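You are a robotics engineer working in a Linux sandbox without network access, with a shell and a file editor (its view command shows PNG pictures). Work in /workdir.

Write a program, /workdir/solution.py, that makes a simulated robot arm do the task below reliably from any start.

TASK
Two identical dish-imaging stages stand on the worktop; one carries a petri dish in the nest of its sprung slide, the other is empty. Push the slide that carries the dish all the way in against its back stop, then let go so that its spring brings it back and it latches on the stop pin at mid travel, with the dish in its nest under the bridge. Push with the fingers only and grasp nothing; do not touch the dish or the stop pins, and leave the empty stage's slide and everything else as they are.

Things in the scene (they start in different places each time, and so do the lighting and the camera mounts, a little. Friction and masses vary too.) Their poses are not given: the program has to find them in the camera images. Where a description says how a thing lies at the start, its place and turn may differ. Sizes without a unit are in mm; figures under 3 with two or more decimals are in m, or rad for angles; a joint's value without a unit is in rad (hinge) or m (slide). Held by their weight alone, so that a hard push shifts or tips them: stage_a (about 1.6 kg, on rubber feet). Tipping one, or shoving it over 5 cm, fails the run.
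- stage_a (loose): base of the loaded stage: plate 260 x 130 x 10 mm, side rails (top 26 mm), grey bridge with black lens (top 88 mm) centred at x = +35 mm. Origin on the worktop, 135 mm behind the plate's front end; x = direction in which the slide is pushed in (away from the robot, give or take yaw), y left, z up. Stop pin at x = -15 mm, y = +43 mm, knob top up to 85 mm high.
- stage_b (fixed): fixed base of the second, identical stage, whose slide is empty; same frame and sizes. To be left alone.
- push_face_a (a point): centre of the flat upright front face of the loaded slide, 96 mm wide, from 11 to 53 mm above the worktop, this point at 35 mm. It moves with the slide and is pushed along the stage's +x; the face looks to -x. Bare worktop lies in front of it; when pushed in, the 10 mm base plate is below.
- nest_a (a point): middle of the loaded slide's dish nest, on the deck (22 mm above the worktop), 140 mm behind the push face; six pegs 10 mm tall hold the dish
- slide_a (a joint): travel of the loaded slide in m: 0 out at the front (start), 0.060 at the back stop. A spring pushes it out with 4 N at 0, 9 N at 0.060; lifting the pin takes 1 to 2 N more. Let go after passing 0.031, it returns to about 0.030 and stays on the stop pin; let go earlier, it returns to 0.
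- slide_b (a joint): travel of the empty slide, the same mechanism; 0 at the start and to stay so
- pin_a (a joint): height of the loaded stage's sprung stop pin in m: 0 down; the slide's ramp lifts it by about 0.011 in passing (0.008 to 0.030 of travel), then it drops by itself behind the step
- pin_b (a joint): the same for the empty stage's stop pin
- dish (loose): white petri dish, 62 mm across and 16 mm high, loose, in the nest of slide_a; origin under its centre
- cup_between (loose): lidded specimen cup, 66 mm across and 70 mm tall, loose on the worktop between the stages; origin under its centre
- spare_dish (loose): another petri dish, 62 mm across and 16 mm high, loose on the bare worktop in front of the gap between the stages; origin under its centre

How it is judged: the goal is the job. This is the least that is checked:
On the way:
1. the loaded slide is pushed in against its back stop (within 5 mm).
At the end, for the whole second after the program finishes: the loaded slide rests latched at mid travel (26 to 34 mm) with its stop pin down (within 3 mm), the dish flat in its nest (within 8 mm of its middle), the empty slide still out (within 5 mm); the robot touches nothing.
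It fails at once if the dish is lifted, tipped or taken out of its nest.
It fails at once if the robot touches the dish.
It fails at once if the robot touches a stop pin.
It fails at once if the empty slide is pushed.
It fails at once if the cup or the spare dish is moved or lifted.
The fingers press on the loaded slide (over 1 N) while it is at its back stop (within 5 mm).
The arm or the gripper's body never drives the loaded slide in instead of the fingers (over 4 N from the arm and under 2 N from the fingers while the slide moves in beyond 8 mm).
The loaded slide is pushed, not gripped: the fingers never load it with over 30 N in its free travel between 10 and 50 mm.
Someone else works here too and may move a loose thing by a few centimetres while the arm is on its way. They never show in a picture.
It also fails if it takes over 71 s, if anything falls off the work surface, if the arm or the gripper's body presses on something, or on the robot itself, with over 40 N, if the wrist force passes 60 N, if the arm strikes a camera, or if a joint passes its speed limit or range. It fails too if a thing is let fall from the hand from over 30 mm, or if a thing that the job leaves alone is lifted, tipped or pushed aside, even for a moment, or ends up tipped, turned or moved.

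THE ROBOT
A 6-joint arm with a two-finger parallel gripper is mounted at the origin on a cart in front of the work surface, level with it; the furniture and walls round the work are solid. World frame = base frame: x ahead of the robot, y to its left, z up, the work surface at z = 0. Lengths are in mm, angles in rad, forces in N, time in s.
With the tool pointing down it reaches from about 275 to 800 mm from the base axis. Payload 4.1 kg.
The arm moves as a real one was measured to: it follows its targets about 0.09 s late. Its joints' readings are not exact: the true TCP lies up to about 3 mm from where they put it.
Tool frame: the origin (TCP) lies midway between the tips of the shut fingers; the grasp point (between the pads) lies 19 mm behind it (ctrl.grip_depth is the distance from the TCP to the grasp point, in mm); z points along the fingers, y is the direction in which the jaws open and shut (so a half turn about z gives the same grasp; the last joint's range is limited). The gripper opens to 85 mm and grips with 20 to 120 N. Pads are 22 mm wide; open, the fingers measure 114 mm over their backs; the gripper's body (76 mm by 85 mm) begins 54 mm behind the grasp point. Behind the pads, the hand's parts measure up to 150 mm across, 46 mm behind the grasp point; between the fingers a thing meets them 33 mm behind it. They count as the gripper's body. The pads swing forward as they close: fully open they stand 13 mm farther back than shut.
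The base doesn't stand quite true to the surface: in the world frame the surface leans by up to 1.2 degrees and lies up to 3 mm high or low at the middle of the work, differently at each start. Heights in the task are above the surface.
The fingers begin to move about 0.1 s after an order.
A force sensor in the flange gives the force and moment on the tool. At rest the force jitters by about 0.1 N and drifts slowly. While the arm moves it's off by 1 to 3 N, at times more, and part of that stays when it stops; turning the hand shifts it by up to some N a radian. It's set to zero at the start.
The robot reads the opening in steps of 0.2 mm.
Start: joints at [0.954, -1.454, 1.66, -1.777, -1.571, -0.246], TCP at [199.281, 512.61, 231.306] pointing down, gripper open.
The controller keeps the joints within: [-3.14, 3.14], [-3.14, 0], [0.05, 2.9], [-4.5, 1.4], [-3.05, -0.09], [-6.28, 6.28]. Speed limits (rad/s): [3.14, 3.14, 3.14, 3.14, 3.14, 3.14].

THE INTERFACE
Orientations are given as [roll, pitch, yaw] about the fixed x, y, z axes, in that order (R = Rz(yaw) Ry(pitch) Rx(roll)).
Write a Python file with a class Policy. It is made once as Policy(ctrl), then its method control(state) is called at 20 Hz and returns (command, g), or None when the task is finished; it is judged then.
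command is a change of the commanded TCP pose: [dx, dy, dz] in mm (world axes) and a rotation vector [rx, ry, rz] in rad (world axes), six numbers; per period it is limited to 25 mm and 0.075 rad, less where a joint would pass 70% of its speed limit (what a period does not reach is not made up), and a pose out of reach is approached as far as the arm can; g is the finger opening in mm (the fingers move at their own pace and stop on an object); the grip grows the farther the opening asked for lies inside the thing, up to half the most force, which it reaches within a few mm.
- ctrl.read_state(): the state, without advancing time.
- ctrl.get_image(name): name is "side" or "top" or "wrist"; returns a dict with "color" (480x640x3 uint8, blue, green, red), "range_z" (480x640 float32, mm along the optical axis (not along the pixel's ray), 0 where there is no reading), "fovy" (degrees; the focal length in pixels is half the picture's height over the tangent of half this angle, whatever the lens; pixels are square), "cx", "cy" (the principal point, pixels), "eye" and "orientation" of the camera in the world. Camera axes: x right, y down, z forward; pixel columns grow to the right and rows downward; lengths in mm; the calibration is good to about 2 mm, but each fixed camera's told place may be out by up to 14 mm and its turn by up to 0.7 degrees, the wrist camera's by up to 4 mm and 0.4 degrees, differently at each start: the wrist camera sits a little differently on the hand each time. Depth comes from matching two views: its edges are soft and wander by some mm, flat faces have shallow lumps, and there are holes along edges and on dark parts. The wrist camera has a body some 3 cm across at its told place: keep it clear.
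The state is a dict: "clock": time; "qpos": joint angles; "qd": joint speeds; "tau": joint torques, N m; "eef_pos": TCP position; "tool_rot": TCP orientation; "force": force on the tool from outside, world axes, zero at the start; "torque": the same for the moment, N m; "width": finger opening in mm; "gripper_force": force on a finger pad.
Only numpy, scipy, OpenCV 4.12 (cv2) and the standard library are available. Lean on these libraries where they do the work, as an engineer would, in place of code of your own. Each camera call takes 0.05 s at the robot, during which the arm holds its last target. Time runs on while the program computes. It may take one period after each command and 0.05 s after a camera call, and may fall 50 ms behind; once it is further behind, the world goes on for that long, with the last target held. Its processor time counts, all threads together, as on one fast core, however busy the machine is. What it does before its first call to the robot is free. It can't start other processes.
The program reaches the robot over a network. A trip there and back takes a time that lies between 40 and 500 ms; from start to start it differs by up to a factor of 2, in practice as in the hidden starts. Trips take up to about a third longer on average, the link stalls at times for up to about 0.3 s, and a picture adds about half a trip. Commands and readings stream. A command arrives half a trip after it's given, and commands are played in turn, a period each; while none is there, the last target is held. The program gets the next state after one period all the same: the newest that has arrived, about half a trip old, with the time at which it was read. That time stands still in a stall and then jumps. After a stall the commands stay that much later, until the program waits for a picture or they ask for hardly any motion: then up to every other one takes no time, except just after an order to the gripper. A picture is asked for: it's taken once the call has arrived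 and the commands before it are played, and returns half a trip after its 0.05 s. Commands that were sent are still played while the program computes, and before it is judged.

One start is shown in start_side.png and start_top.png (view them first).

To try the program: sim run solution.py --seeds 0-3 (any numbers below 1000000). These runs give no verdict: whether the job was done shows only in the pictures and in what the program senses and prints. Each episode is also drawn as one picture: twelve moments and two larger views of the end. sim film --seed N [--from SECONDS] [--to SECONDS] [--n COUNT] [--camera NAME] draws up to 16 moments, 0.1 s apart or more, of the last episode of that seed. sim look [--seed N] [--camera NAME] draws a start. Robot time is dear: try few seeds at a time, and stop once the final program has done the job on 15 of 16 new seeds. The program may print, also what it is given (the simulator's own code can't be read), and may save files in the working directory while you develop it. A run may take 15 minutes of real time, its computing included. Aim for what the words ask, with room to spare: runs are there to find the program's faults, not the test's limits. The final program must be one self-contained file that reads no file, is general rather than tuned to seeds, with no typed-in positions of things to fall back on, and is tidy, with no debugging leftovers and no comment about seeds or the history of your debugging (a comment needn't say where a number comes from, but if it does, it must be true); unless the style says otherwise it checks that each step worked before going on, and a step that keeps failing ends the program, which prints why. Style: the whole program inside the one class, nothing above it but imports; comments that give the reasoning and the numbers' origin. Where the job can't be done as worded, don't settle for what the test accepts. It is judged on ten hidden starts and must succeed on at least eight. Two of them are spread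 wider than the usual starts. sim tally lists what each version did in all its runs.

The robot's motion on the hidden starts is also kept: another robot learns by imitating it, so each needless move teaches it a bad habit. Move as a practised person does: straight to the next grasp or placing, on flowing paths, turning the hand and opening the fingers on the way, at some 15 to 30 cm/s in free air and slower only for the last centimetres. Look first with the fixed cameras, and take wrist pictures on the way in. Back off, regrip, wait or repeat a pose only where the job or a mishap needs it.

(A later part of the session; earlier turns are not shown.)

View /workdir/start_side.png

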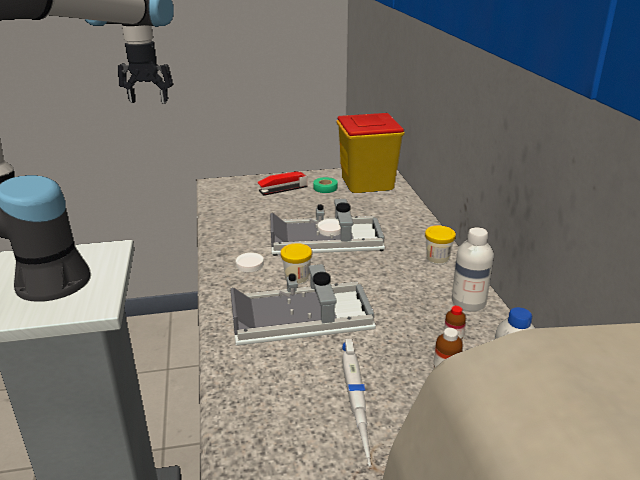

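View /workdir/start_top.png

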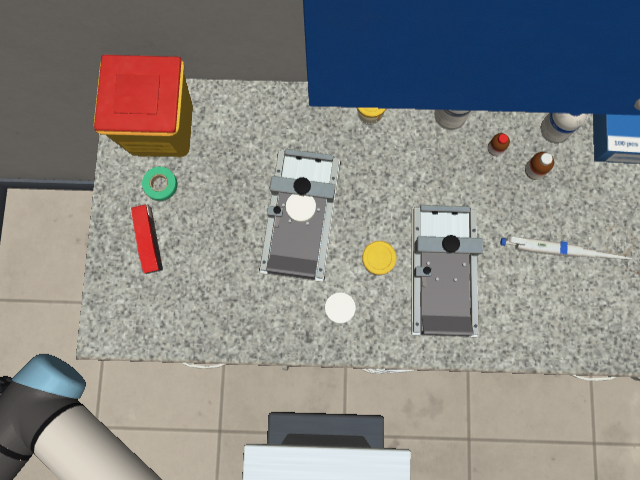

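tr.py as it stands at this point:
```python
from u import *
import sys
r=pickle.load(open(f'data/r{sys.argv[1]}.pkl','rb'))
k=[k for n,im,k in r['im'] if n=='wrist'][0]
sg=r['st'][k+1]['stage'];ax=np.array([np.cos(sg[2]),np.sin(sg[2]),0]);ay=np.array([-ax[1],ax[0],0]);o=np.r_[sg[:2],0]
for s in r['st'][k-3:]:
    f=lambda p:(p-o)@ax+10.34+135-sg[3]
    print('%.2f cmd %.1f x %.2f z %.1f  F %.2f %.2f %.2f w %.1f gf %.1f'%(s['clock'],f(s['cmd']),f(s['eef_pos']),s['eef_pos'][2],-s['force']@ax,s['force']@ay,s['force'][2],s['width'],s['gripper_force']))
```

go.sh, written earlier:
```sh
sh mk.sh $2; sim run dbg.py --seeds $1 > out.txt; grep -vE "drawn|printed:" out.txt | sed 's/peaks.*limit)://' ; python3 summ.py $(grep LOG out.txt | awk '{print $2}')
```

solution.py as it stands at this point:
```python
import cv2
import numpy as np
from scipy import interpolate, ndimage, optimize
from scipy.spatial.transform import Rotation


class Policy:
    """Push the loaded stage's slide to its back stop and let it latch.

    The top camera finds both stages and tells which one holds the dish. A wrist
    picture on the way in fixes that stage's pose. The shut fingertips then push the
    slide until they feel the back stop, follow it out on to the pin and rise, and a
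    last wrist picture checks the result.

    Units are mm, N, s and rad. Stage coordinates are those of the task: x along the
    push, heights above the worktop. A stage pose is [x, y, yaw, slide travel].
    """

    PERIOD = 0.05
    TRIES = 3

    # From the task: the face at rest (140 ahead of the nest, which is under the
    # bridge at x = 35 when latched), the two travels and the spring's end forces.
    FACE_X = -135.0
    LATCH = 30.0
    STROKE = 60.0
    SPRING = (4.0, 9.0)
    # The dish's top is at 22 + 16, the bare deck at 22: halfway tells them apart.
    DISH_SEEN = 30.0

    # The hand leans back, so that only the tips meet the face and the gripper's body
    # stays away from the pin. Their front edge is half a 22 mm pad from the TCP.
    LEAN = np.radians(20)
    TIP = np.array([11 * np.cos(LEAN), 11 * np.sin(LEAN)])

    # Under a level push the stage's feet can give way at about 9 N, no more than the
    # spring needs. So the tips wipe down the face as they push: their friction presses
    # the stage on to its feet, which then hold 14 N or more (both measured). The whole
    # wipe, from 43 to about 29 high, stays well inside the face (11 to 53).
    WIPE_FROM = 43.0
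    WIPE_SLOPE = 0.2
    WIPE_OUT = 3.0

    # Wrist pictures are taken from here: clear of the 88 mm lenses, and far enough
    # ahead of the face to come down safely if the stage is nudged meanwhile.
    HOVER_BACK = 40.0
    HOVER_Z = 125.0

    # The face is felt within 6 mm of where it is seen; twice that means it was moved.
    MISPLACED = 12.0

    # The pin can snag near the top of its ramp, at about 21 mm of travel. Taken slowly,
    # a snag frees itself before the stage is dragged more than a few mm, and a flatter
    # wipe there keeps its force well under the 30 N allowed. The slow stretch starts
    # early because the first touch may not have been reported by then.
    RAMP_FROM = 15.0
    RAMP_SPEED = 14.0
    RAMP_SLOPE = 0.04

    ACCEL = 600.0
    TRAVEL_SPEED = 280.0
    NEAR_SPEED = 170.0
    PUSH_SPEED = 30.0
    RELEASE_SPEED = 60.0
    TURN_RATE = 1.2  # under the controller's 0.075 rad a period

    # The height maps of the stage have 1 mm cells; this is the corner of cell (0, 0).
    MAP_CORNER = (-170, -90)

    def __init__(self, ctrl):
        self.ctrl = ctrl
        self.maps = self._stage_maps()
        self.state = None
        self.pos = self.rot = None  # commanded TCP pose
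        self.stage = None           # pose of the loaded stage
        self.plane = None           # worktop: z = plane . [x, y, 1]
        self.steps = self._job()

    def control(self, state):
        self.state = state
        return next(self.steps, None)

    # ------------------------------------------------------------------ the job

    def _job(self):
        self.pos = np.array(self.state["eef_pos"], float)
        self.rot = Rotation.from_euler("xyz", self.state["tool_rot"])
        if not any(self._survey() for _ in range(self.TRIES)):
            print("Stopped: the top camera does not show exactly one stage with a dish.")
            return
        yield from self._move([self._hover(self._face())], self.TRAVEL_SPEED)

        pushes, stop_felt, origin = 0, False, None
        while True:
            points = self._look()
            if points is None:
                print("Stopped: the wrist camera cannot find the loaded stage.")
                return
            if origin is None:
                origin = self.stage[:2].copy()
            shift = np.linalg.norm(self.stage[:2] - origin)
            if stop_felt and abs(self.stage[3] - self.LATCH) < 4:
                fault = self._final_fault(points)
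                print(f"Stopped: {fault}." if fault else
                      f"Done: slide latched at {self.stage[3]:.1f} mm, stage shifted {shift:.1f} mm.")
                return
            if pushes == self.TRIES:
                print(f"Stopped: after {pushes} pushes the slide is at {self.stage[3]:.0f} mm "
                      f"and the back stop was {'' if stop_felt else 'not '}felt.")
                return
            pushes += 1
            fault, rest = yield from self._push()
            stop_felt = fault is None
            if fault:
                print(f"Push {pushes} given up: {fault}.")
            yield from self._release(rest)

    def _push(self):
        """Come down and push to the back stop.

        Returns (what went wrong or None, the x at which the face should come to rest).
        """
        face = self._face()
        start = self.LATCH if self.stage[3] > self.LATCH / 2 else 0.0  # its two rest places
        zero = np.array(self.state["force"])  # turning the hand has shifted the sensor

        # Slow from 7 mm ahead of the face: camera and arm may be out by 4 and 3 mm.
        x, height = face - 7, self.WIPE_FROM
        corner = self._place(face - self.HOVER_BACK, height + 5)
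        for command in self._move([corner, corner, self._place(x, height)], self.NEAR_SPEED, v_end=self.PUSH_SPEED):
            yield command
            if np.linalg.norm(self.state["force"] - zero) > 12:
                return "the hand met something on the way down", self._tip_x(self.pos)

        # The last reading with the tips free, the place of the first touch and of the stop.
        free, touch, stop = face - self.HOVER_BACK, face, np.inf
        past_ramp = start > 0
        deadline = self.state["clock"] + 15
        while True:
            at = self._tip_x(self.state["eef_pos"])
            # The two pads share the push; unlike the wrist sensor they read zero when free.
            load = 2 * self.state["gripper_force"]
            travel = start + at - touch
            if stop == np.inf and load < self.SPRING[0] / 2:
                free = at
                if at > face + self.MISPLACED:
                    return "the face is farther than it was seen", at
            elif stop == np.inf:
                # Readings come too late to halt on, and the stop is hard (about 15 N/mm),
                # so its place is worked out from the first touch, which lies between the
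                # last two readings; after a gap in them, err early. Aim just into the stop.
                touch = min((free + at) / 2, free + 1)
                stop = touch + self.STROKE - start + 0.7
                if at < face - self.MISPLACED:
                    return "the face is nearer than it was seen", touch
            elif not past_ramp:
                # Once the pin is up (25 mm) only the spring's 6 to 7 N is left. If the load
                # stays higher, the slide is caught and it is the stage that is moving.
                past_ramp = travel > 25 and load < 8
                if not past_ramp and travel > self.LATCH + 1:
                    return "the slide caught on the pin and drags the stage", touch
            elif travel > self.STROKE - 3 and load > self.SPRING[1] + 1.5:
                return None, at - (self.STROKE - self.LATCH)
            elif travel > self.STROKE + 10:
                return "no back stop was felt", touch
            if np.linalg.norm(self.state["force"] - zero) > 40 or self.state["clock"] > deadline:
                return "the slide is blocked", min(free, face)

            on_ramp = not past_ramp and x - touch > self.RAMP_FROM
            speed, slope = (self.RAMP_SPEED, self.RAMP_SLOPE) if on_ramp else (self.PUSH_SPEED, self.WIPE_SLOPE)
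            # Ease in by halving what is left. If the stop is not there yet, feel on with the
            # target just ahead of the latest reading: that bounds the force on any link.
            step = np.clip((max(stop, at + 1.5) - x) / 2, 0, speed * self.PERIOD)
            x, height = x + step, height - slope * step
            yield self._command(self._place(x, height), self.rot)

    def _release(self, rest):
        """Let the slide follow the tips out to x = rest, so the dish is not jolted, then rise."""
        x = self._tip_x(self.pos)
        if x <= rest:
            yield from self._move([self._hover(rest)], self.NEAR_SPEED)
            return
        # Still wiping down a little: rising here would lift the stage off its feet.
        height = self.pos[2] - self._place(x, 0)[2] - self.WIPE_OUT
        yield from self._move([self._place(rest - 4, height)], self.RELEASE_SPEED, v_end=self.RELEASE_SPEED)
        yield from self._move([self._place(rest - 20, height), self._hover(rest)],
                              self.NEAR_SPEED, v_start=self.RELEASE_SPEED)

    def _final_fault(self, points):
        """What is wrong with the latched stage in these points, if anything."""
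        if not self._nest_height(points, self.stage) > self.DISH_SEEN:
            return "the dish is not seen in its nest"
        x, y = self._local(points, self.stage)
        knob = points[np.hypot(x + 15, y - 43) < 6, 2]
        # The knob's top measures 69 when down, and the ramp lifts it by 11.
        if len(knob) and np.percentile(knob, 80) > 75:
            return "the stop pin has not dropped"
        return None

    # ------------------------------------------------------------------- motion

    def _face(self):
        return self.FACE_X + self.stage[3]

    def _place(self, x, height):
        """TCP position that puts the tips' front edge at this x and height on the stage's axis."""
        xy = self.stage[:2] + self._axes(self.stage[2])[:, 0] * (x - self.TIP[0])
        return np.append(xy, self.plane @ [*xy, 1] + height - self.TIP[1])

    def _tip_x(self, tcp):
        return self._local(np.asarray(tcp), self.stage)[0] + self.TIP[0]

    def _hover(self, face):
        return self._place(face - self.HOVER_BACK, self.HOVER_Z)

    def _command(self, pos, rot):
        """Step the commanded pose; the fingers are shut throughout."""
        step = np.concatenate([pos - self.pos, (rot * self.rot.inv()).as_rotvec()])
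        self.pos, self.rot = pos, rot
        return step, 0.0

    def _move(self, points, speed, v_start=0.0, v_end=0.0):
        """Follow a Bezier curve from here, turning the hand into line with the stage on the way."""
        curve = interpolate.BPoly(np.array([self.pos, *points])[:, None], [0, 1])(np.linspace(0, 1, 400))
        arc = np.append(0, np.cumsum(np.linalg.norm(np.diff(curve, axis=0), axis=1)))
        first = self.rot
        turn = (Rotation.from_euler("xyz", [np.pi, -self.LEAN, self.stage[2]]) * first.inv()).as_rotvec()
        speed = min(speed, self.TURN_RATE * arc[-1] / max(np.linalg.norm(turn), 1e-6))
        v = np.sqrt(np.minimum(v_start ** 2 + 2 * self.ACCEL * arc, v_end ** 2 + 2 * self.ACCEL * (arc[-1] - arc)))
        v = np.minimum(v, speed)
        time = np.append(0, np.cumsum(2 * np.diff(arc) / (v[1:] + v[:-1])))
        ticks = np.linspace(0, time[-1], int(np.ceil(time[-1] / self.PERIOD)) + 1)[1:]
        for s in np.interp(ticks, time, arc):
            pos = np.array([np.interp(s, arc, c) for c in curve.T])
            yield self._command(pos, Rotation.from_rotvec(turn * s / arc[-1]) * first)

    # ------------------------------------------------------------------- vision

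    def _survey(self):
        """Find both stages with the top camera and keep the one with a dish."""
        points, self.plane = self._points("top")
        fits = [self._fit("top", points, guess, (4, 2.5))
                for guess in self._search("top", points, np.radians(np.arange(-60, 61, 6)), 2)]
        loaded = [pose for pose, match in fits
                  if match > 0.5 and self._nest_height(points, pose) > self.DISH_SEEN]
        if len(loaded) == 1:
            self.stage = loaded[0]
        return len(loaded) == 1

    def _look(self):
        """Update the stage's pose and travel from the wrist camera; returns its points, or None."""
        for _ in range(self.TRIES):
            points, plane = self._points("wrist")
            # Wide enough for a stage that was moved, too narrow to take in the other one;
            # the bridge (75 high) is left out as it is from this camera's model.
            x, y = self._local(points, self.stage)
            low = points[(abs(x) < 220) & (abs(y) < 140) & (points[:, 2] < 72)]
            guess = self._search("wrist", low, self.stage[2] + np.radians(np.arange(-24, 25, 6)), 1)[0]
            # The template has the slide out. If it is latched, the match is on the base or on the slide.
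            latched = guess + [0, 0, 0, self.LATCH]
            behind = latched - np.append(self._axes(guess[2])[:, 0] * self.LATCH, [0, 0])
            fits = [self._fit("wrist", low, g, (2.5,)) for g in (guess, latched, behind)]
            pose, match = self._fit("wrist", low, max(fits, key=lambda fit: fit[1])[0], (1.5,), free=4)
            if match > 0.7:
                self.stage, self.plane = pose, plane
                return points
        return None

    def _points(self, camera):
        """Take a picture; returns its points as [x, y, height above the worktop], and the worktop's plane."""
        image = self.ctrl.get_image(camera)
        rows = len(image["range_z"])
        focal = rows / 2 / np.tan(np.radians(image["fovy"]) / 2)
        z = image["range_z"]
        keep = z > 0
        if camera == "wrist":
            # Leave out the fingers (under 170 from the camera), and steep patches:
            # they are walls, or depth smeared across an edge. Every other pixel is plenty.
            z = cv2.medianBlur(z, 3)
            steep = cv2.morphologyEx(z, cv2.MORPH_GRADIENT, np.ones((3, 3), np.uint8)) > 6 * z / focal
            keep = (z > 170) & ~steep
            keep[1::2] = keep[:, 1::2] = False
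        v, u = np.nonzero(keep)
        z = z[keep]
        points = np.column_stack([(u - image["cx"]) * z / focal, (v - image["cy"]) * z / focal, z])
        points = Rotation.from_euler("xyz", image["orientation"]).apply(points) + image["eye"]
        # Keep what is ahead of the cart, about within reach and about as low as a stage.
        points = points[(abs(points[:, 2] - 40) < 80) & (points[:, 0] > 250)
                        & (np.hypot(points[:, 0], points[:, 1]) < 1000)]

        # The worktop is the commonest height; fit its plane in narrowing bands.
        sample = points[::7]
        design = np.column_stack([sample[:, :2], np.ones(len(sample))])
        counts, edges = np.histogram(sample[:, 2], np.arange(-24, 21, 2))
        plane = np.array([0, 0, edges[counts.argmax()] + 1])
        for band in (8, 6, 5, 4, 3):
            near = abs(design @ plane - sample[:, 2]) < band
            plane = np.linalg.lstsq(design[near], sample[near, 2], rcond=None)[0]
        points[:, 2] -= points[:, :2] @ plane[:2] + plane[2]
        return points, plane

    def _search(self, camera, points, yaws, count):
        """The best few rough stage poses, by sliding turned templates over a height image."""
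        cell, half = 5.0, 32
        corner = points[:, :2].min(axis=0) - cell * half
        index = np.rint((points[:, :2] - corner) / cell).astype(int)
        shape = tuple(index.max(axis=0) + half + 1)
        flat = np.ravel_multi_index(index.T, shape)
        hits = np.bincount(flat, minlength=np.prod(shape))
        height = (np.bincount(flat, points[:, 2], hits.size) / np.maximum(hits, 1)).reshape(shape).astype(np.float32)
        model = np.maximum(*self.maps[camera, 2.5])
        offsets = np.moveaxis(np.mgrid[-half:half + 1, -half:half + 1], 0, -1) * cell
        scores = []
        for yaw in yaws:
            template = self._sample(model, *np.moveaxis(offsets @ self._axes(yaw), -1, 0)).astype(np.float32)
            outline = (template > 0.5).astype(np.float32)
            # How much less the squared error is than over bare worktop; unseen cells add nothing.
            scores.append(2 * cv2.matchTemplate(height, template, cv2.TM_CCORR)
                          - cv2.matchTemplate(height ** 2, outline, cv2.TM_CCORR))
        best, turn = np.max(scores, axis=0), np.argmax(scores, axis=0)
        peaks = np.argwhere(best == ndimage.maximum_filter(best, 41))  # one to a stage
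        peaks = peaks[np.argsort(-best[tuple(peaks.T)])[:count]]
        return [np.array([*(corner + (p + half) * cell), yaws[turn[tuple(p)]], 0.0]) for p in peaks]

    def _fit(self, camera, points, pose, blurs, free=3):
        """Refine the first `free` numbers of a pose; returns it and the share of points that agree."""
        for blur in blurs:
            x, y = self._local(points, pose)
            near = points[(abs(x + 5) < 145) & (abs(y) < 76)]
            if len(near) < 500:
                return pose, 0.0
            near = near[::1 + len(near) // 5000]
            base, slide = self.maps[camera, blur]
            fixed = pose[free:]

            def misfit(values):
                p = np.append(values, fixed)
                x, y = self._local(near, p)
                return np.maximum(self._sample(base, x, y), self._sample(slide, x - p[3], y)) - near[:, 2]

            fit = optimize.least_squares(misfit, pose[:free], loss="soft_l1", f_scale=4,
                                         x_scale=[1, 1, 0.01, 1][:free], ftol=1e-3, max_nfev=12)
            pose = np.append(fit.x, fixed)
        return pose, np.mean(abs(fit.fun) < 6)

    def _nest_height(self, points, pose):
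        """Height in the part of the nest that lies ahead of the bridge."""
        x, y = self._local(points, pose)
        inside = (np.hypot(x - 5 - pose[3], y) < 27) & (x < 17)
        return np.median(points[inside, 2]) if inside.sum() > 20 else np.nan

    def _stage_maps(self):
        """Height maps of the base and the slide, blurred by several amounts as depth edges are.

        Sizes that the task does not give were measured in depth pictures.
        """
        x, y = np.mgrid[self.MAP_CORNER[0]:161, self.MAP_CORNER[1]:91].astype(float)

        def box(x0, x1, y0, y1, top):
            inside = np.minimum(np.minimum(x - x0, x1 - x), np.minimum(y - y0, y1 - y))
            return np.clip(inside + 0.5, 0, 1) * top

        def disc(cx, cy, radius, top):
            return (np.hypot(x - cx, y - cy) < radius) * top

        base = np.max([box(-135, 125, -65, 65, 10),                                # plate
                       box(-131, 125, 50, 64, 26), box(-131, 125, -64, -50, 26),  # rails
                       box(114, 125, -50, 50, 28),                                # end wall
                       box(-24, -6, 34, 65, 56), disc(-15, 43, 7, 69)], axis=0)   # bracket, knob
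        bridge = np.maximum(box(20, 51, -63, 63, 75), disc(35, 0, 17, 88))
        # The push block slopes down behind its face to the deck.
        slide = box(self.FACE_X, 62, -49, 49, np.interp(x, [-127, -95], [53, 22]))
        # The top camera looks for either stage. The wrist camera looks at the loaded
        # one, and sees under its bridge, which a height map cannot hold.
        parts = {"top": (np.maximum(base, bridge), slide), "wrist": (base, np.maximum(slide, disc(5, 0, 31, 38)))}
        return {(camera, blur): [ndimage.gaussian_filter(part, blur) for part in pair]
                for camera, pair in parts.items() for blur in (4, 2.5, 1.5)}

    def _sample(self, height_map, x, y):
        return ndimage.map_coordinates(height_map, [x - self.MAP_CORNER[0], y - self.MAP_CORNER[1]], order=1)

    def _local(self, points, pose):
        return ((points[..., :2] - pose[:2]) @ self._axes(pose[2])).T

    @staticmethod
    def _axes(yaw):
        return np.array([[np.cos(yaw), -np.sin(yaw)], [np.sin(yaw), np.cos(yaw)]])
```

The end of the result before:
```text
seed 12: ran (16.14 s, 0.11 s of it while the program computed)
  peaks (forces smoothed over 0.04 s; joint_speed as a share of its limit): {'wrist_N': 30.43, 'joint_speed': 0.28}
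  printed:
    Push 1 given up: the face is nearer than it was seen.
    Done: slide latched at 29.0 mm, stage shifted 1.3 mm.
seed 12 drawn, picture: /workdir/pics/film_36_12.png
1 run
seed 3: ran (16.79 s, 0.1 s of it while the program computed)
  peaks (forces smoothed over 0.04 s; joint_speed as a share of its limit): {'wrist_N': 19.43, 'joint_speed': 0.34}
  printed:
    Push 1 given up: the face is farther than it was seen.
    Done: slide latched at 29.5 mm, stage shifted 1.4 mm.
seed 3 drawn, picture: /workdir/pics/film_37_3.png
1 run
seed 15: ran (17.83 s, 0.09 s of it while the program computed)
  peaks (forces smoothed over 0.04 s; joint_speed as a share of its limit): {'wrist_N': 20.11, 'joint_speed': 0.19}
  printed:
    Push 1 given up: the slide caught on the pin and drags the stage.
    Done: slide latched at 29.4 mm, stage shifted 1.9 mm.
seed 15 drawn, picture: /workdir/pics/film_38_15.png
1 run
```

```bash
cd /workdir; sim run solution.py --seeds 100-107 | grep -v "printed:" | sed 's/peaks.*limit)://'
```

```bash
cd /workdir; sim run solution.py --seeds 108-115 | grep -v "printed:" | sed 's/peaks.*limit)://'
```

```text
seed 100: ran (12.82 s, 0.09 s of it while the program computed)
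   {'wrist_N': 20.07, 'joint_speed': 0.23}
    Done: slide latched at 29.2 mm, stage shifted 4.8 mm.
seed 101: ran (28.19 s, 0.07 s of it while the program computed)
   {'wrist_N': 29.63, 'joint_speed': 0.28}
    Push 1 given up: the slide caught on the pin and drags the stage.
    Push 2 given up: the slide caught on the pin and drags the stage.
    Done: slide latched at 29.4 mm, stage shifted 45.8 mm.
seed 102: ran (11.43 s, 0.11 s of it while the program computed)
   {'wrist_N': 22.64, 'joint_speed': 0.23}
    Done: slide latched at 29.4 mm, stage shifted 0.4 mm.
seed 103: ran (13.8 s, 0.1 s of it while the program computed)
   {'wrist_N': 29.16, 'joint_speed': 0.4}
    Done: slide latched at 29.7 mm, stage shifted 4.1 mm.
seed 104: ran (11.92 s, 0.05 s of it while the program computed)
   {'wrist_N': 23.29, 'joint_speed': 0.2}
    Done: slide latched at 29.4 mm, stage shifted 0.8 mm.
seed 105: ran (12.16 s, 0.06 s of it while the program computed)
   {'wrist_N': 26.61, 'joint_speed': 0.23}
    Done: slide latched at 29.3 mm, stage shifted 1.2 mm.
seed 106: ran (13.32 s, 0.1 s of it while the program computed)
   {'wrist_N': 20.08, 'joint_speed': 0.31}
    Done: slide latched at 29.3 mm, stage shifted 1.5 mm.
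seed 107: ran (11.6 s, 0.11 s of it while the program computed)
   {'wrist_N': 22.66, 'joint_speed': 0.25}
    Done: slide latched at 29.5 mm, stage shifted 1.1 mm.
seed 100 drawn, picture: /workdir/pics/film_46_100.png
seed 101 drawn, picture: /workdir/pics/film_46_101.png
seed 102 drawn, picture: /workdir/pics/film_46_102.png
seed 103 drawn, picture: /workdir/pics/film_46_103.png
seed 104 drawn, picture: /workdir/pics/film_46_104.png
seed 105 drawn, picture: /workdir/pics/film_46_105.png
seed 106 drawn, picture: /workdir/pics/film_46_106.png
seed 107 drawn, picture: /workdir/pics/film_46_107.png
8 run
```

```text
seed 108: ran (12.55 s, 0.09 s of it while the program computed)
   {'wrist_N': 14.88, 'joint_speed': 0.21}
    Done: slide latched at 29.5 mm, stage shifted 1.7 mm.
seed 109: ran (13.24 s, 0.11 s of it while the program computed)
   {'wrist_N': 23.9, 'joint_speed': 0.34}
    Done: slide latched at 29.5 mm, stage shifted 2.5 mm.
seed 110: ran (12.27 s, 0.08 s of it while the program computed)
   {'wrist_N': 20.81, 'joint_speed': 0.31}
    Done: slide latched at 29.7 mm, stage shifted 1.2 mm.
seed 111: ran (14.02 s, 0.09 s of it while the program computed)
   {'wrist_N': 26.44, 'joint_speed': 0.22}
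    Done: slide latched at 29.1 mm, stage shifted 3.0 mm.
seed 112: ran (12.53 s, 0.05 s of it while the program computed)
   {'wrist_N': 17.35, 'joint_speed': 0.24}
    Done: slide latched at 29.5 mm, stage shifted 1.2 mm.
seed 113: ran (11.72 s, 0.07 s of it while the program computed)
   {'wrist_N': 31.37, 'joint_speed': 0.23}
    Done: slide latched at 29.5 mm, stage shifted 0.7 mm.
seed 114: ran (13.72 s, 0.05 s of it while the program computed)
   {'wrist_N': 21.11, 'joint_speed': 0.45}
    Done: slide latched at 29.2 mm, stage shifted 4.7 mm.
seed 115: ran (12.75 s, 0.07 s of it while the program computed)
   {'wrist_N': 28.97, 'joint_speed': 0.46}
    Done: slide latched at 28.9 mm, stage shifted 1.1 mm.
seed 108 drawn, picture: /workdir/pics/film_54_108.png
seed 109 drawn, picture: /workdir/pics/film_54_109.png
seed 110 drawn, picture: /workdir/pics/film_54_110.png
seed 111 drawn, picture: /workdir/pics/film_54_111.png
seed 112 drawn, picture: /workdir/pics/film_54_112.png
seed 113 drawn, picture: /workdir/pics/film_54_113.png
seed 114 drawn, picture: /workdir/pics/film_54_114.png
seed 115 drawn, picture: /workdir/pics/film_54_115.png
8 run
```

```bash
cd /workdir; sh go.sh 101; n=$(grep LOG out.txt | awk '{print $2}'); python3 tr.py $n | awk '$NF>0' | awk 'NR%2==0' | head -120
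```

View /workdir/pics/film_46_101.png

```text
seed 101: ran (28.19 s, 0.07 s of it while the program computed)
   {'wrist_N': 29.63, 'joint_speed': 0.28}
    Push 1 given up: the slide caught on the pin and drags the stage.
    Push 2 given up: the slide caught on the pin and drags the stage.
    Done: slide latched at 29.4 mm, stage shifted 45.8 mm.
    LOG 376541 cpu [0.14, 0.07, 0.08, 0.08, 0.07]
1 run
376541 top-wrist [-3.  5.] 1.0deg trav0 0.7 touch 2.4..4.6 xmax-touch 38.1 ramp 10.2 |14.8| end 10.1 dwell 0.2 dyaw 0.1
6.19 cmd 19.8 x 6.04 z 37.0  F 3.14 0.47 5.53 w -0.0 gf 2.6
6.29 cmd 21.2 x 9.04 z 36.5  F 3.02 -0.48 5.33 w -0.0 gf 2.7
6.38 cmd 22.6 x 11.77 z 36.1  F 4.73 -0.22 7.53 w -0.0 gf 3.7
6.47 cmd 24.0 x 14.43 z 35.6  F 3.22 -0.61 6.39 w 0.0 gf 3.1
6.56 cmd 25.4 x 16.05 z 35.4  F 3.92 -1.01 7.37 w 0.0 gf 3.4
6.69 cmd 26.8 x 18.48 z 35.2  F 5.18 -0.10 8.55 w 0.0 gf 4.0
6.79 cmd 28.2 x 20.11 z 35.1  F 4.76 -0.50 6.84 w 0.0 gf 3.5
6.90 cmd 29.6 x 21.57 z 35.0  F 6.55 -0.63 8.75 w 0.0 gf 4.6
6.99 cmd 31.0 x 22.91 z 35.0  F 7.36 -0.10 9.18 w 0.0 gf 4.8
7.08 cmd 32.4 x 24.20 z 35.0  F 7.58 -0.06 9.57 w -0.0 gf 4.9
7.18 cmd 33.8 x 25.61 z 35.0  F 7.91 0.09 10.28 w -0.0 gf 5.0
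7.26 cmd 35.2 x 26.67 z 35.0  F 8.18 -0.08 10.24 w -0.0 gf 5.0
7.39 cmd 36.6 x 28.55 z 35.0  F 8.87 0.01 9.89 w 0.0 gf 5.0
7.49 cmd 38.0 x 29.95 z 35.0  F 7.53 -0.10 8.68 w 0.0 gf 4.8
7.58 cmd 39.4 x 31.23 z 35.0  F 8.31 0.12 10.02 w 0.0 gf 5.0
7.66 cmd 40.8 x 32.28 z 35.0  F 8.07 -0.43 9.20 w 0.0 gf 5.0
7.79 cmd 42.2 x 34.15 z 34.9  F 7.77 -0.13 10.97 w 0.0 gf 5.1
7.88 cmd 39.5 x 35.43 z 34.9  F 7.73 -0.20 10.66 w 0.0 gf 5.1
7.96 cmd 33.7 x 36.47 z 34.8  F 7.78 0.18 10.30 w 0.0 gf 5.0
8.07 cmd 28.0 x 37.97 z 34.8  F 7.63 -0.16 10.18 w 0.0 gf 5.0
8.18 cmd 22.3 x 39.52 z 34.8  F 7.65 -0.51 10.98 w 0.0 gf 5.1
8.29 cmd 16.6 x 41.15 z 34.8  F 7.96 -0.51 10.82 w 0.0 gf 5.1
8.38 cmd 10.8 x 41.29 z 34.7  F 3.37 -0.83 6.46 w 0.0 gf 3.9
8.47 cmd 5.1 x 37.88 z 34.2  F 1.13 -0.64 4.91 w 0.0 gf 2.4
8.55 cmd -0.6 x 33.80 z 33.9  F 1.27 -0.95 5.56 w 0.0 gf 2.2
8.68 cmd -7.9 x 26.72 z 33.2  F 0.80 -0.97 3.26 w -0.0 gf 1.4
8.78 cmd -15.3 x 21.11 z 32.7  F -0.09 0.01 2.88 w -0.0 gf 1.2
12.17 cmd 37.2 x 22.52 z 37.4  F 2.70 0.09 5.40 w -0.0 gf 2.6
12.29 cmd 38.6 x 26.29 z 36.8  F 2.20 -0.65 6.14 w -0.0 gf 2.7
12.38 cmd 40.0 x 29.01 z 36.3  F 6.11 0.31 9.31 w -0.0 gf 4.6
12.50 cmd 41.4 x 32.09 z 35.8  F 3.45 -0.38 5.78 w 0.0 gf 3.0
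12.57 cmd 42.8 x 33.29 z 35.7  F 4.22 -0.26 5.90 w 0.0 gf 3.2
12.67 cmd 44.2 x 34.66 z 35.6  F 5.80 -0.29 7.07 w 0.0 gf 3.9
12.75 cmd 45.6 x 36.41 z 35.5  F 4.05 0.03 6.78 w 0.0 gf 3.3
12.88 cmd 47.0 x 38.37 z 35.3  F 7.38 0.00 8.78 w 0.0 gf 4.9
13.00 cmd 48.4 x 40.02 z 35.3  F 6.03 -0.45 6.52 w 0.0 gf 4.0
13.10 cmd 49.8 x 41.36 z 35.3  F 7.70 0.15 7.91 w 0.0 gf 4.7
13.19 cmd 51.2 x 42.66 z 35.3  F 6.63 -0.04 8.09 w 0.0 gf 4.7
13.30 cmd 52.6 x 44.20 z 35.3  F 7.13 0.47 9.10 w -0.0 gf 4.8
13.39 cmd 54.0 x 45.51 z 35.3  F 7.20 -0.49 9.79 w -0.0 gf 4.9
13.48 cmd 55.4 x 46.80 z 35.3  F 7.34 -0.08 10.27 w -0.0 gf 5.0
13.60 cmd 56.8 x 48.46 z 35.3  F 7.71 0.05 10.72 w -0.0 gf 5.1
13.70 cmd 58.2 x 49.86 z 35.3  F 8.08 0.17 11.20 w -0.0 gf 5.2
13.80 cmd 59.6 x 51.25 z 35.3  F 7.68 -0.16 9.13 w 0.0 gf 4.8
13.87 cmd 59.6 x 52.17 z 35.2  F 7.52 -0.54 9.11 w 0.0 gf 4.8
13.97 cmd 54.7 x 53.58 z 35.2  F 7.63 0.08 9.69 w 0.0 gf 5.0
14.10 cmd 48.9 x 55.44 z 35.2  F 7.74 -0.32 10.03 w 0.0 gf 5.0
14.20 cmd 43.1 x 56.86 z 35.2  F 7.28 -0.20 9.41 w 0.0 gf 5.0
14.29 cmd 37.3 x 58.13 z 35.1  F 7.75 0.09 10.23 w 0.0 gf 5.1
14.40 cmd 31.5 x 59.61 z 35.1  F 6.04 -0.84 8.89 w 0.0 gf 4.5
14.48 cmd 25.7 x 59.01 z 34.9  F 2.59 -1.17 4.93 w 0.0 gf 2.3
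14.57 cmd 20.0 x 55.57 z 34.5  F 2.04 0.18 5.51 w 0.0 gf 2.3
14.69 cmd 13.6 x 48.53 z 33.9  F 0.56 -0.88 3.70 w 0.0 gf 1.4
14.80 cmd 6.0 x 42.28 z 33.3  F -0.61 -0.42 2.05 w 0.0 gf 0.5
18.06 cmd 58.0 x 43.97 z 37.8  F 3.16 -0.02 5.70 w -0.0 gf 2.6
18.16 cmd 59.4 x 46.99 z 37.3  F 3.41 -0.12 6.12 w -0.0 gf 2.7
18.26 cmd 60.8 x 49.98 z 36.8  F 4.38 0.33 6.96 w -0.0 gf 3.2
18.36 cmd 62.2 x 52.83 z 36.3  F 5.33 -0.20 8.26 w -0.0 gf 3.8
18.45 cmd 63.6 x 54.51 z 36.2  F 5.77 -0.13 8.05 w 0.0 gf 3.9
18.54 cmd 65.0 x 56.20 z 36.1  F 6.63 -0.87 9.24 w 0.0 gf 4.3
18.62 cmd 66.4 x 57.63 z 35.9  F 4.83 -1.15 6.72 w 0.0 gf 3.3
18.73 cmd 67.8 x 59.26 z 35.8  F 7.14 -0.95 9.05 w 0.0 gf 4.6
18.81 cmd 69.2 x 60.26 z 35.7  F 8.66 -0.51 9.25 w 0.0 gf 5.2
18.96 cmd 70.6 x 62.39 z 35.8  F 7.07 -0.31 8.99 w -0.0 gf 4.7
19.06 cmd 72.0 x 63.82 z 35.8  F 7.25 -0.30 9.06 w -0.0 gf 4.8
19.12 cmd 73.4 x 64.65 z 35.8  F 7.79 -0.74 8.91 w -0.0 gf 4.9
19.23 cmd 74.8 x 66.27 z 35.8  F 7.72 -0.52 9.37 w -0.0 gf 5.0
19.33 cmd 76.2 x 67.69 z 35.8  F 7.92 -0.10 9.98 w -0.0 gf 5.0
19.46 cmd 78.4 x 69.45 z 35.7  F 5.48 -1.36 8.25 w 0.0 gf 3.9
19.55 cmd 81.4 x 70.67 z 35.7  F 5.09 -0.88 7.60 w 0.0 gf 3.7
19.62 cmd 84.4 x 71.56 z 35.6  F 8.75 -0.25 9.18 w 0.0 gf 5.6
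19.76 cmd 87.4 x 73.64 z 35.6  F 5.91 -1.16 7.50 w 0.0 gf 3.9
19.86 cmd 90.4 x 75.10 z 35.6  F 4.09 -1.61 6.34 w 0.0 gf 3.2
19.94 cmd 93.4 x 76.31 z 35.5  F 2.73 -1.09 5.35 w 0.0 gf 2.6
20.02 cmd 96.4 x 78.29 z 35.2  F 0.91 -1.58 4.09 w 0.0 gf 1.9
20.15 cmd 99.4 x 81.90 z 34.6  F 5.50 -0.58 7.85 w 0.0 gf 3.8
20.23 cmd 101.7 x 84.39 z 34.2  F 6.47 -0.26 8.54 w 0.0 gf 3.9
20.35 cmd 102.3 x 87.91 z 33.6  F 6.01 -0.45 7.92 w 0.0 gf 4.1
20.45 cmd 102.5 x 90.89 z 33.0  F 6.42 -0.28 8.24 w 0.0 gf 4.2
20.55 cmd 102.5 x 93.90 z 32.5  F 6.44 0.43 8.74 w 0.0 gf 4.3
20.65 cmd 102.5 x 96.89 z 32.0  F 7.08 -0.85 9.56 w 0.0 gf 4.4
20.74 cmd 102.5 x 99.61 z 31.5  F 6.51 -0.65 9.63 w 0.0 gf 4.5
20.83 cmd 102.7 x 101.36 z 31.1  F 6.35 -1.30 8.89 w 0.0 gf 4.3
20.93 cmd 103.3 x 102.13 z 31.0  F 6.65 -1.37 9.76 w 0.0 gf 4.3
21.07 cmd 103.7 x 102.38 z 31.0  F 6.51 -1.47 8.85 w 0.0 gf 4.3
21.15 cmd 103.9 x 102.40 z 31.0  F 6.26 -1.13 8.88 w 0.0 gf 4.2
21.24 cmd 103.9 x 102.41 z 31.0  F 6.07 -1.14 8.43 w 0.0 gf 4.1
21.36 cmd 103.9 x 102.42 z 31.0  F 6.71 -0.91 8.93 w 0.0 gf 4.3
21.46 cmd 104.1 x 102.76 z 30.9  F 6.35 -1.27 8.63 w 0.0 gf 4.3
21.56 cmd 104.6 x 103.31 z 30.8  F 6.89 -1.40 9.13 w 0.0 gf 4.4
21.66 cmd 105.0 x 103.66 z 30.8  F 6.72 -0.82 8.65 w 0.0 gf 4.3
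21.77 cmd 105.2 x 103.75 z 30.8  F 6.81 -0.99 9.19 w 0.0 gf 4.3
21.85 cmd 105.2 x 103.77 z 30.7  F 6.93 -0.81 8.59 w 0.0 gf 4.2
21.92 cmd 105.3 x 103.78 z 30.7  F 6.90 -1.08 8.96 w 0.0 gf 4.3
22.06 cmd 105.5 x 104.15 z 30.7  F 6.87 -1.20 8.88 w 0.0 gf 4.4
22.15 cmd 105.8 x 104.49 z 30.6  F 6.32 -1.14 8.81 w 0.0 gf 4.4
22.18 cmd 106.0 x 104.59 z 30.6  F 6.75 -1.30 9.25 w 0.0 gf 4.4
22.36 cmd 106.4 x 105.09 z 30.5  F 6.58 -0.86 8.88 w 0.0 gf 4.4
22.45 cmd 106.5 x 105.10 z 30.5  F 6.55 -0.69 9.02 w 0.0 gf 4.4
22.55 cmd 106.6 x 105.20 z 30.5  F 6.52 -0.80 8.79 w 0.0 gf 4.4
22.61 cmd 106.8 x 105.35 z 30.5  F 6.45 -0.67 9.53 w 0.0 gf 4.4
22.75 cmd 107.1 x 105.75 z 30.4  F 6.56 -0.55 9.81 w 0.0 gf 4.4
22.83 cmd 107.3 x 105.93 z 30.3  F 6.73 -0.58 9.47 w 0.0 gf 4.5
22.91 cmd 107.6 x 106.21 z 30.3  F 6.61 -0.66 9.88 w 0.0 gf 4.5
23.06 cmd 107.8 x 106.44 z 30.3  F 6.65 -0.53 9.17 w 0.0 gf 4.4
23.15 cmd 108.0 x 106.53 z 30.2  F 6.38 -0.73 9.46 w 0.0 gf 4.5
23.26 cmd 108.2 x 106.79 z 30.2  F 6.43 -1.09 8.85 w 0.0 gf 4.5
23.36 cmd 108.4 x 107.07 z 30.2  F 6.89 -0.71 9.40 w 0.0 gf 4.5
23.45 cmd 108.7 x 107.26 z 30.1  F 6.99 -0.75 9.29 w 0.0 gf 4.5
23.54 cmd 108.9 x 107.53 z 30.1  F 6.78 -0.49 9.90 w 0.0 gf 4.5
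23.66 cmd 109.2 x 107.76 z 30.0  F 6.48 -0.98 9.61 w 0.0 gf 4.5
23.75 cmd 109.3 x 107.88 z 30.0  F 6.90 -0.76 9.40 w 0.0 gf 4.5
23.84 cmd 109.5 x 108.11 z 30.0  F 7.33 -1.07 8.82 w 0.0 gf 4.5
23.95 cmd 109.8 x 108.37 z 29.9  F 6.97 -1.09 9.37 w 0.0 gf 4.5
24.04 cmd 110.0 x 108.59 z 29.9  F 6.50 -0.97 8.31 w 0.0 gf 4.5
24.14 cmd 110.2 x 108.84 z 29.8  F 7.07 -0.99 9.82 w 0.0 gf 4.6
24.23 cmd 110.4 x 109.07 z 29.8  F 6.98 -0.96 10.12 w 0.0 gf 4.6
24.36 cmd 110.7 x 109.28 z 29.8  F 6.82 -0.80 9.85 w 0.0 gf 4.6
24.46 cmd 110.9 x 109.48 z 29.7  F 7.07 -1.06 8.95 w 0.0 gf 4.6
24.54 cmd 108.0 x 109.59 z 29.7  F 9.89 -0.44 11.43 w 0.0 gf 6.0
```

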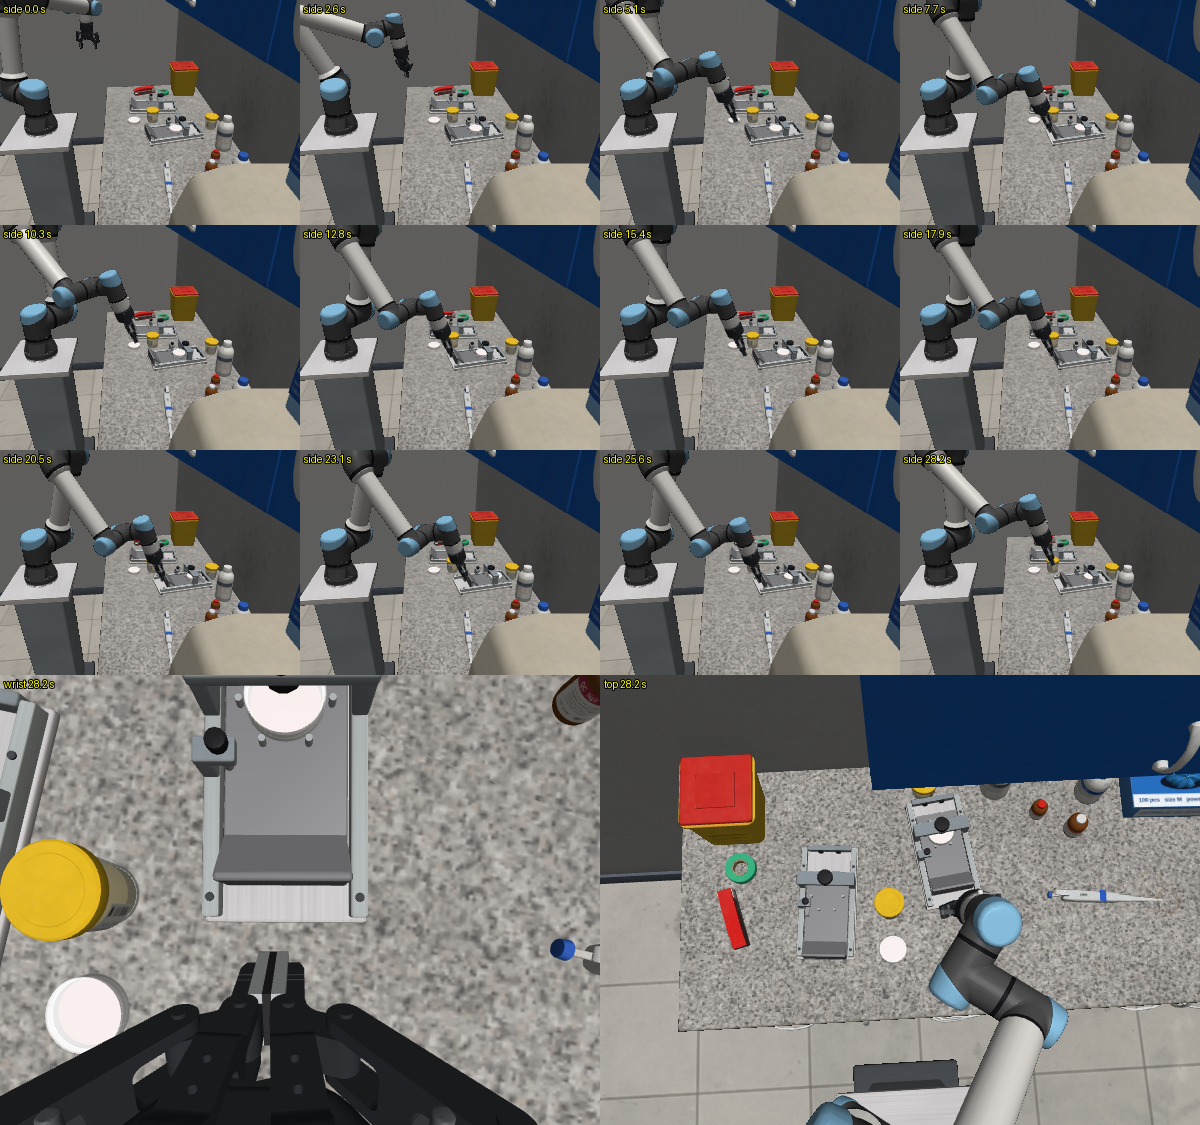

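```bash
cd /workdir; python3 - <<'E'
s=open('solution.py').read()
def rep(a,b):
    global s
    assert s.count(a)==1,a
    s=s.replace(a,b)
rep('''    # bridge at x = 35 when latched), the two travels and the spring's end forces.
    FACE_X = -135.0
''','''    # bridge at x = 35 when latched) and its top, the two travels, the spring's end
    # forces and the stage's weight.
    FACE_X = -135.0
    FACE_TOP = 53.0
''')
rep('''    SPRING = (4.0, 9.0)
''','''    SPRING = (4.0, 9.0)
    WEIGHT = 1.6 * 9.8
''')
rep('''    TIP = np.array([11 * np.cos(LEAN), 11 * np.sin(LEAN)])
''','''    HALF_PAD = 11.0
''')
rep('''    # spring needs. So the tips wipe down the face as they push: their friction presses
    # the stage on to its feet, which then hold 14 N or more (both measured). The whole
    # wipe, from 43 to about 29 high, stays well inside the face (11 to 53).
''','''    # spring needs. So the tips wipe down the face as they push: their friction presses
    # the stage on to its feet about as hard as they push, and these then hold 10 to
    # 22 N (measured). The wipe, from 43 to about 28 high, stays inside the face (11 to 53).
''')
rep('''    # a snag frees itself before the stage is dragged more than a few mm, and a flatter
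    # wipe there keeps its force well under the 30 N allowed. The slow stretch starts
    # early because the first touch may not have been reported by then.
''','''    # a snag frees itself within a few mm if the feet hold about 14 N, and a flatter wipe
    # there keeps its force well under the 30 N allowed. The slow stretch starts early
    # because the first touch may not have been reported by then.
    SNAG_FORCE = 14.0
''')
rep('''        self.steps = self._job()
''','''        self.lean = self.LEAN       # of the hand while it pushes
        self.steps = self._job()
''')
rep("self._move([self._hover(self._face())], self.TRAVEL_SPEED)","self._move([self._hover(self._face())], self.LEAN, self.TRAVEL_SPEED)")
rep('''        for command in self._move([corner, corner, self._place(x, height)], self.NEAR_SPEED, v_end=self.PUSH_SPEED):''',
'''        path = [corner, corner, self._place(x, height)]
        for command in self._move(path, self.lean, self.NEAR_SPEED, v_end=self.PUSH_SPEED):''')
rep('''        Returns (what went wrong or None, the x at which the face should come to rest).
''','''        Returns what went wrong (or None), the x at which the face should come to rest,
        and the push under which the stage slid (or None).
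''')
rep('''            fault, rest = yield from self._push()
''','''            fault, rest, slip = yield from self._push()
''')
rep('''            yield from self._release(rest)
''','''            yield from self._release(rest)
            if slip:
                self.lean = self._firmer_lean(slip)
''')
rep('self._tip_x(self.pos)\n\n        # The last','self._tip_x(self.pos), None\n\n        # The last')
rep('than it was seen", at','than it was seen", at, None')
rep('than it was seen", touch','than it was seen", touch, None')
rep('drags the stage", touch','drags the stage", touch, np.median(loads)')
rep('''load > self.SPRING[1] + 1.5:
                return None, at - (self.STROKE - self.LATCH)''','''load > self.SPRING[1] + 1:
                return None, at - (self.STROKE - self.LATCH), None''')
rep("travel > self.STROKE - 3 and","travel > self.STROKE - 1.5 and")
rep('"no back stop was felt", touch','"the stage slides before the back stop is felt", touch, np.median(loads)')
rep('min(free, face)','min(free, face), None')
rep('''        past_ramp = start > 0
''','''        past_ramp, loads = start > 0, deque(maxlen=9)
''')
rep('''            travel = start + at - touch
''','''            loads.append(load)
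            travel = start + at - touch
''')
rep("import cv2\n","from collections import deque\n\nimport cv2\n")
a=s.index("            on_ramp = not past"); b=s.index("            x, height = x + step")
s=s[:a]+'''            speed, slope = self.PUSH_SPEED, self.WIPE_SLOPE
            if past_ramp:
                # If the stop is not there yet, feel on with the target just ahead of the
                # latest reading: that bounds the force however slow the link is.
                goal = max(stop, at + 1.5)
            else:
                goal = touch + self.LATCH + 5  # bounds the drag until the ramp is known to be passed
                if x - touch > self.RAMP_FROM:
                    speed = self.RAMP_SPEED
                    slope = self.RAMP_SLOPE if self.lean > 0 else slope
            step = np.clip((goal - x) / 2, 0, speed * self.PERIOD)  # ease in by halving what is left
'''+s[b:]
a=s.index("    def _release"); b=s.index("    def _final_fault")
s=s[:a]+'''    def _firmer_lean(self, slip):
        """A lean at which feet that slid under this push will hold a snag.

        Leaning forward by a, the fingers' sides wipe over the face's top edge and press
        down k = tan(45 deg + a) times as hard as they push (pad friction is about 1).
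        The feet slide at F = mu (W + k F), so k + W / F is the same for every lean.
        """
        k = np.tan(np.pi / 4 + max(-self.lean, 0)) + self.WEIGHT * (1 / slip - 1 / self.SNAG_FORCE)
        # Within these bounds the tips stay off the face and the hand clear of the pin.
        return -np.clip(np.arctan(k) - np.pi / 4, np.radians(3), np.radians(14))

    def _release(self, rest):
        """Let the slide follow the fingers out to x = rest, so the dish is not jolted, then rise."""
        if self._tip_x(self.pos) <= rest:
            yield from self._move([self._hover(rest)], self.LEAN, self.NEAR_SPEED)
            return
        # Still wiping down a little: rising here would lift the stage off its feet.
        height, speed = self._tip_height(self.pos) - self.WIPE_OUT, self.RELEASE_SPEED
        yield from self._move([self._place(rest - 4, height)], self.lean, speed, v_end=speed)
        yield from self._move([self._place(rest - 20, height), self._hover(rest)],
                              self.LEAN, self.NEAR_SPEED, v_start=speed)

'''+s[b:]
a=s.index("    def _place"); b=s.index("    def _hover")
s=s[:a]+'''    def _lead(self, height):
        """How far ahead of the TCP the fingers meet the face when their front edge is this high."""
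        overhang = max(self.FACE_TOP - height, 0) * max(np.tan(-self.lean), 0)
        return self.HALF_PAD * np.cos(self.lean) + overhang

    def _place(self, x, height):
        """TCP position on the stage's axis for a face at x, with the tips' front edge this high."""
        xy = self.stage[:2] + self._axes(self.stage[2])[:, 0] * (x - self._lead(height))
        return np.append(xy, self.plane @ [*xy, 1] + height - self.HALF_PAD * np.sin(self.lean))

    def _tip_height(self, tcp):
        return tcp[2] - self.plane @ [tcp[0], tcp[1], 1] + self.HALF_PAD * np.sin(self.lean)

    def _tip_x(self, tcp):
        return self._local(np.asarray(tcp), self.stage)[0] + self._lead(self._tip_height(tcp))

'''+s[b:]
rep("def _move(self, points, speed,","def _move(self, points, lean, speed,")
rep("[np.pi, -self.LEAN, self.stage[2]]","[np.pi, -lean, self.stage[2]]")
open('solution.py','w').write(s)
E
sh go.sh 101; n=$(grep LOG out.txt | awk '{print $2}'); python3 tr.py $n | awk '$NF>0' | awk 'NR%2==0' | tail -62
```

```text
seed 101: ran (18.47 s, 0.07 s of it while the program computed)
   {'wrist_N': 18.98, 'joint_speed': 0.28}
    Push 1 given up: the slide caught on the pin and drags the stage.
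    Done: slide latched at 29.0 mm, stage shifted 14.4 mm.
    LOG 376541 cpu [0.13, 0.07, 0.07, 0.07]
1 run
376541 top-wrist [-3.  5.] 1.0deg trav0 0.7 touch 2.4..4.6 xmax-touch 34.7 ramp 10.2 |14.7| end 10.2 dwell 0.4 dyaw 0.0
6.56 cmd 25.4 x 16.05 z 35.4  F 3.92 -1.01 7.37 w 0.0 gf 3.4
6.69 cmd 26.8 x 18.48 z 35.2  F 5.18 -0.10 8.55 w 0.0 gf 4.0
6.79 cmd 28.2 x 20.11 z 35.1  F 4.76 -0.50 6.84 w 0.0 gf 3.5
6.90 cmd 29.6 x 21.57 z 35.0  F 6.55 -0.63 8.75 w 0.0 gf 4.6
6.99 cmd 31.0 x 22.91 z 35.0  F 7.36 -0.10 9.18 w 0.0 gf 4.8
7.08 cmd 32.4 x 24.20 z 35.0  F 7.58 -0.06 9.57 w -0.0 gf 4.9
7.18 cmd 33.8 x 25.61 z 35.0  F 7.91 0.09 10.28 w -0.0 gf 5.0
7.26 cmd 35.2 x 26.67 z 35.0  F 8.18 -0.08 10.24 w -0.0 gf 5.0
7.39 cmd 36.6 x 28.55 z 35.0  F 8.87 0.01 9.89 w 0.0 gf 5.0
7.49 cmd 37.8 x 29.95 z 35.0  F 7.53 -0.10 8.68 w 0.0 gf 4.8
7.58 cmd 38.2 x 31.23 z 35.0  F 8.31 0.12 10.02 w 0.0 gf 5.0
7.66 cmd 38.4 x 32.28 z 35.0  F 8.07 -0.43 9.20 w 0.0 gf 5.0
7.79 cmd 38.4 x 34.15 z 34.9  F 7.77 -0.13 10.97 w 0.0 gf 5.1
7.88 cmd 35.8 x 35.43 z 34.9  F 7.73 -0.20 10.66 w 0.0 gf 5.1
7.96 cmd 30.2 x 36.47 z 34.8  F 7.74 0.16 10.26 w 0.0 gf 5.0
8.07 cmd 24.6 x 37.63 z 34.8  F 7.27 -0.22 9.89 w 0.0 gf 4.9
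8.18 cmd 19.0 x 38.07 z 34.8  F 7.53 -0.44 10.34 w 0.0 gf 4.9
8.29 cmd 13.4 x 38.16 z 34.8  F 7.18 -0.43 10.28 w 0.0 gf 4.7
8.38 cmd 7.8 x 36.88 z 34.6  F 3.28 -0.56 7.16 w 0.0 gf 3.8
8.47 cmd 2.2 x 32.96 z 34.2  F 1.62 -0.41 5.58 w 0.0 gf 2.5
8.55 cmd -4.1 x 28.96 z 33.8  F 2.50 -0.59 6.73 w 0.0 gf 3.1
8.68 cmd -11.7 x 22.36 z 33.1  F 0.73 -1.04 3.24 w -0.0 gf 1.4
8.78 cmd -18.5 x 17.22 z 32.6  F -2.37 -0.21 0.86 w 0.0 gf 0.1
12.07 cmd 30.1 x 15.72 z 43.2  F 3.69 0.82 7.42 w -0.0 gf 3.3
12.17 cmd 31.5 x 18.44 z 42.8  F 3.46 -0.06 7.03 w -0.0 gf 3.4
12.25 cmd 32.8 x 20.84 z 42.4  F 3.33 -0.69 7.34 w 0.0 gf 3.5
12.37 cmd 34.2 x 24.14 z 41.9  F 4.62 -0.30 10.41 w 0.0 gf 4.8
12.47 cmd 35.5 x 26.30 z 41.5  F 4.54 -0.41 8.62 w 0.0 gf 4.3
12.57 cmd 36.9 x 27.86 z 41.2  F 5.55 -0.22 9.95 w 0.0 gf 4.7
12.66 cmd 38.2 x 29.61 z 40.9  F 5.94 -0.24 11.06 w 0.0 gf 5.0
12.73 cmd 39.6 x 30.71 z 40.7  F 5.02 -0.32 10.33 w 0.0 gf 4.5
12.87 cmd 40.9 x 32.49 z 40.4  F 6.90 -0.25 12.47 w 0.0 gf 5.4
12.98 cmd 42.3 x 33.98 z 40.2  F 8.64 0.22 13.27 w 0.0 gf 6.2
13.08 cmd 43.6 x 35.35 z 40.0  F 9.14 -0.16 14.12 w 0.0 gf 6.6
13.18 cmd 45.0 x 36.58 z 39.7  F 7.59 -0.49 12.25 w 0.0 gf 6.0
13.28 cmd 46.3 x 38.17 z 39.3  F 4.99 -0.91 8.85 w 0.0 gf 4.2
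13.38 cmd 48.5 x 39.44 z 39.1  F 3.11 -1.12 6.13 w 0.0 gf 2.9
13.47 cmd 51.4 x 40.73 z 38.7  F 2.81 -1.36 6.48 w 0.0 gf 3.1
13.58 cmd 54.2 x 42.34 z 38.4  F 2.50 -0.92 6.09 w 0.0 gf 2.9
13.68 cmd 57.1 x 43.56 z 38.3  F 5.14 -0.08 10.30 w 0.0 gf 4.5
13.78 cmd 60.0 x 44.91 z 38.1  F 5.91 -0.50 9.30 w 0.0 gf 4.6
13.87 cmd 62.9 x 46.04 z 37.9  F 5.93 -0.77 10.04 w 0.0 gf 4.7
13.95 cmd 65.8 x 47.70 z 37.6  F 6.30 -0.12 10.69 w 0.0 gf 5.0
14.06 cmd 68.7 x 50.74 z 37.0  F 6.31 -0.50 10.02 w 0.0 gf 5.1
14.18 cmd 71.4 x 54.34 z 36.4  F 6.13 -0.38 11.16 w 0.0 gf 5.3
14.28 cmd 72.4 x 56.99 z 35.9  F 6.74 -0.72 11.77 w 0.0 gf 5.4
14.38 cmd 72.6 x 60.11 z 35.3  F 7.24 -1.43 12.05 w 0.0 gf 5.6
14.47 cmd 72.7 x 62.52 z 34.9  F 8.23 -1.08 12.38 w 0.0 gf 5.6
14.57 cmd 72.7 x 65.39 z 34.4  F 8.04 -0.11 12.93 w 0.0 gf 5.8
14.65 cmd 72.7 x 67.82 z 33.9  F 8.18 -0.73 13.07 w 0.0 gf 5.9
14.78 cmd 72.1 x 71.13 z 33.3  F 8.18 -0.54 13.06 w 0.0 gf 5.9
14.88 cmd 67.3 x 72.05 z 33.1  F 8.10 -1.11 13.64 w 0.0 gf 5.9
14.97 cmd 61.7 x 72.24 z 33.1  F 9.74 -0.96 14.87 w 0.0 gf 7.0
15.07 cmd 56.1 x 72.27 z 33.1  F 10.20 -0.95 15.06 w 0.0 gf 7.2
15.18 cmd 50.5 x 72.28 z 33.1  F 10.15 -1.10 15.16 w 0.0 gf 7.2
15.27 cmd 44.8 x 72.17 z 33.1  F 8.74 -1.49 14.84 w 0.0 gf 6.4
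15.36 cmd 39.2 x 70.32 z 32.8  F 5.11 -1.21 10.03 w 0.0 gf 4.6
15.47 cmd 33.0 x 64.46 z 32.1  F 4.05 -0.41 9.41 w 0.0 gf 4.1
15.57 cmd 26.2 x 59.35 z 31.5  F 4.02 -0.49 8.10 w 0.0 gf 3.9
15.64 cmd 20.4 x 55.15 z 31.1  F 4.01 0.21 7.95 w 0.0 gf 3.7
15.77 cmd 16.1 x 48.15 z 30.3  F 3.53 0.68 7.54 w 0.0 gf 3.3
15.86 cmd 12.5 x 43.03 z 29.7  F 3.45 0.06 7.07 w 0.0 gf 3.1
```

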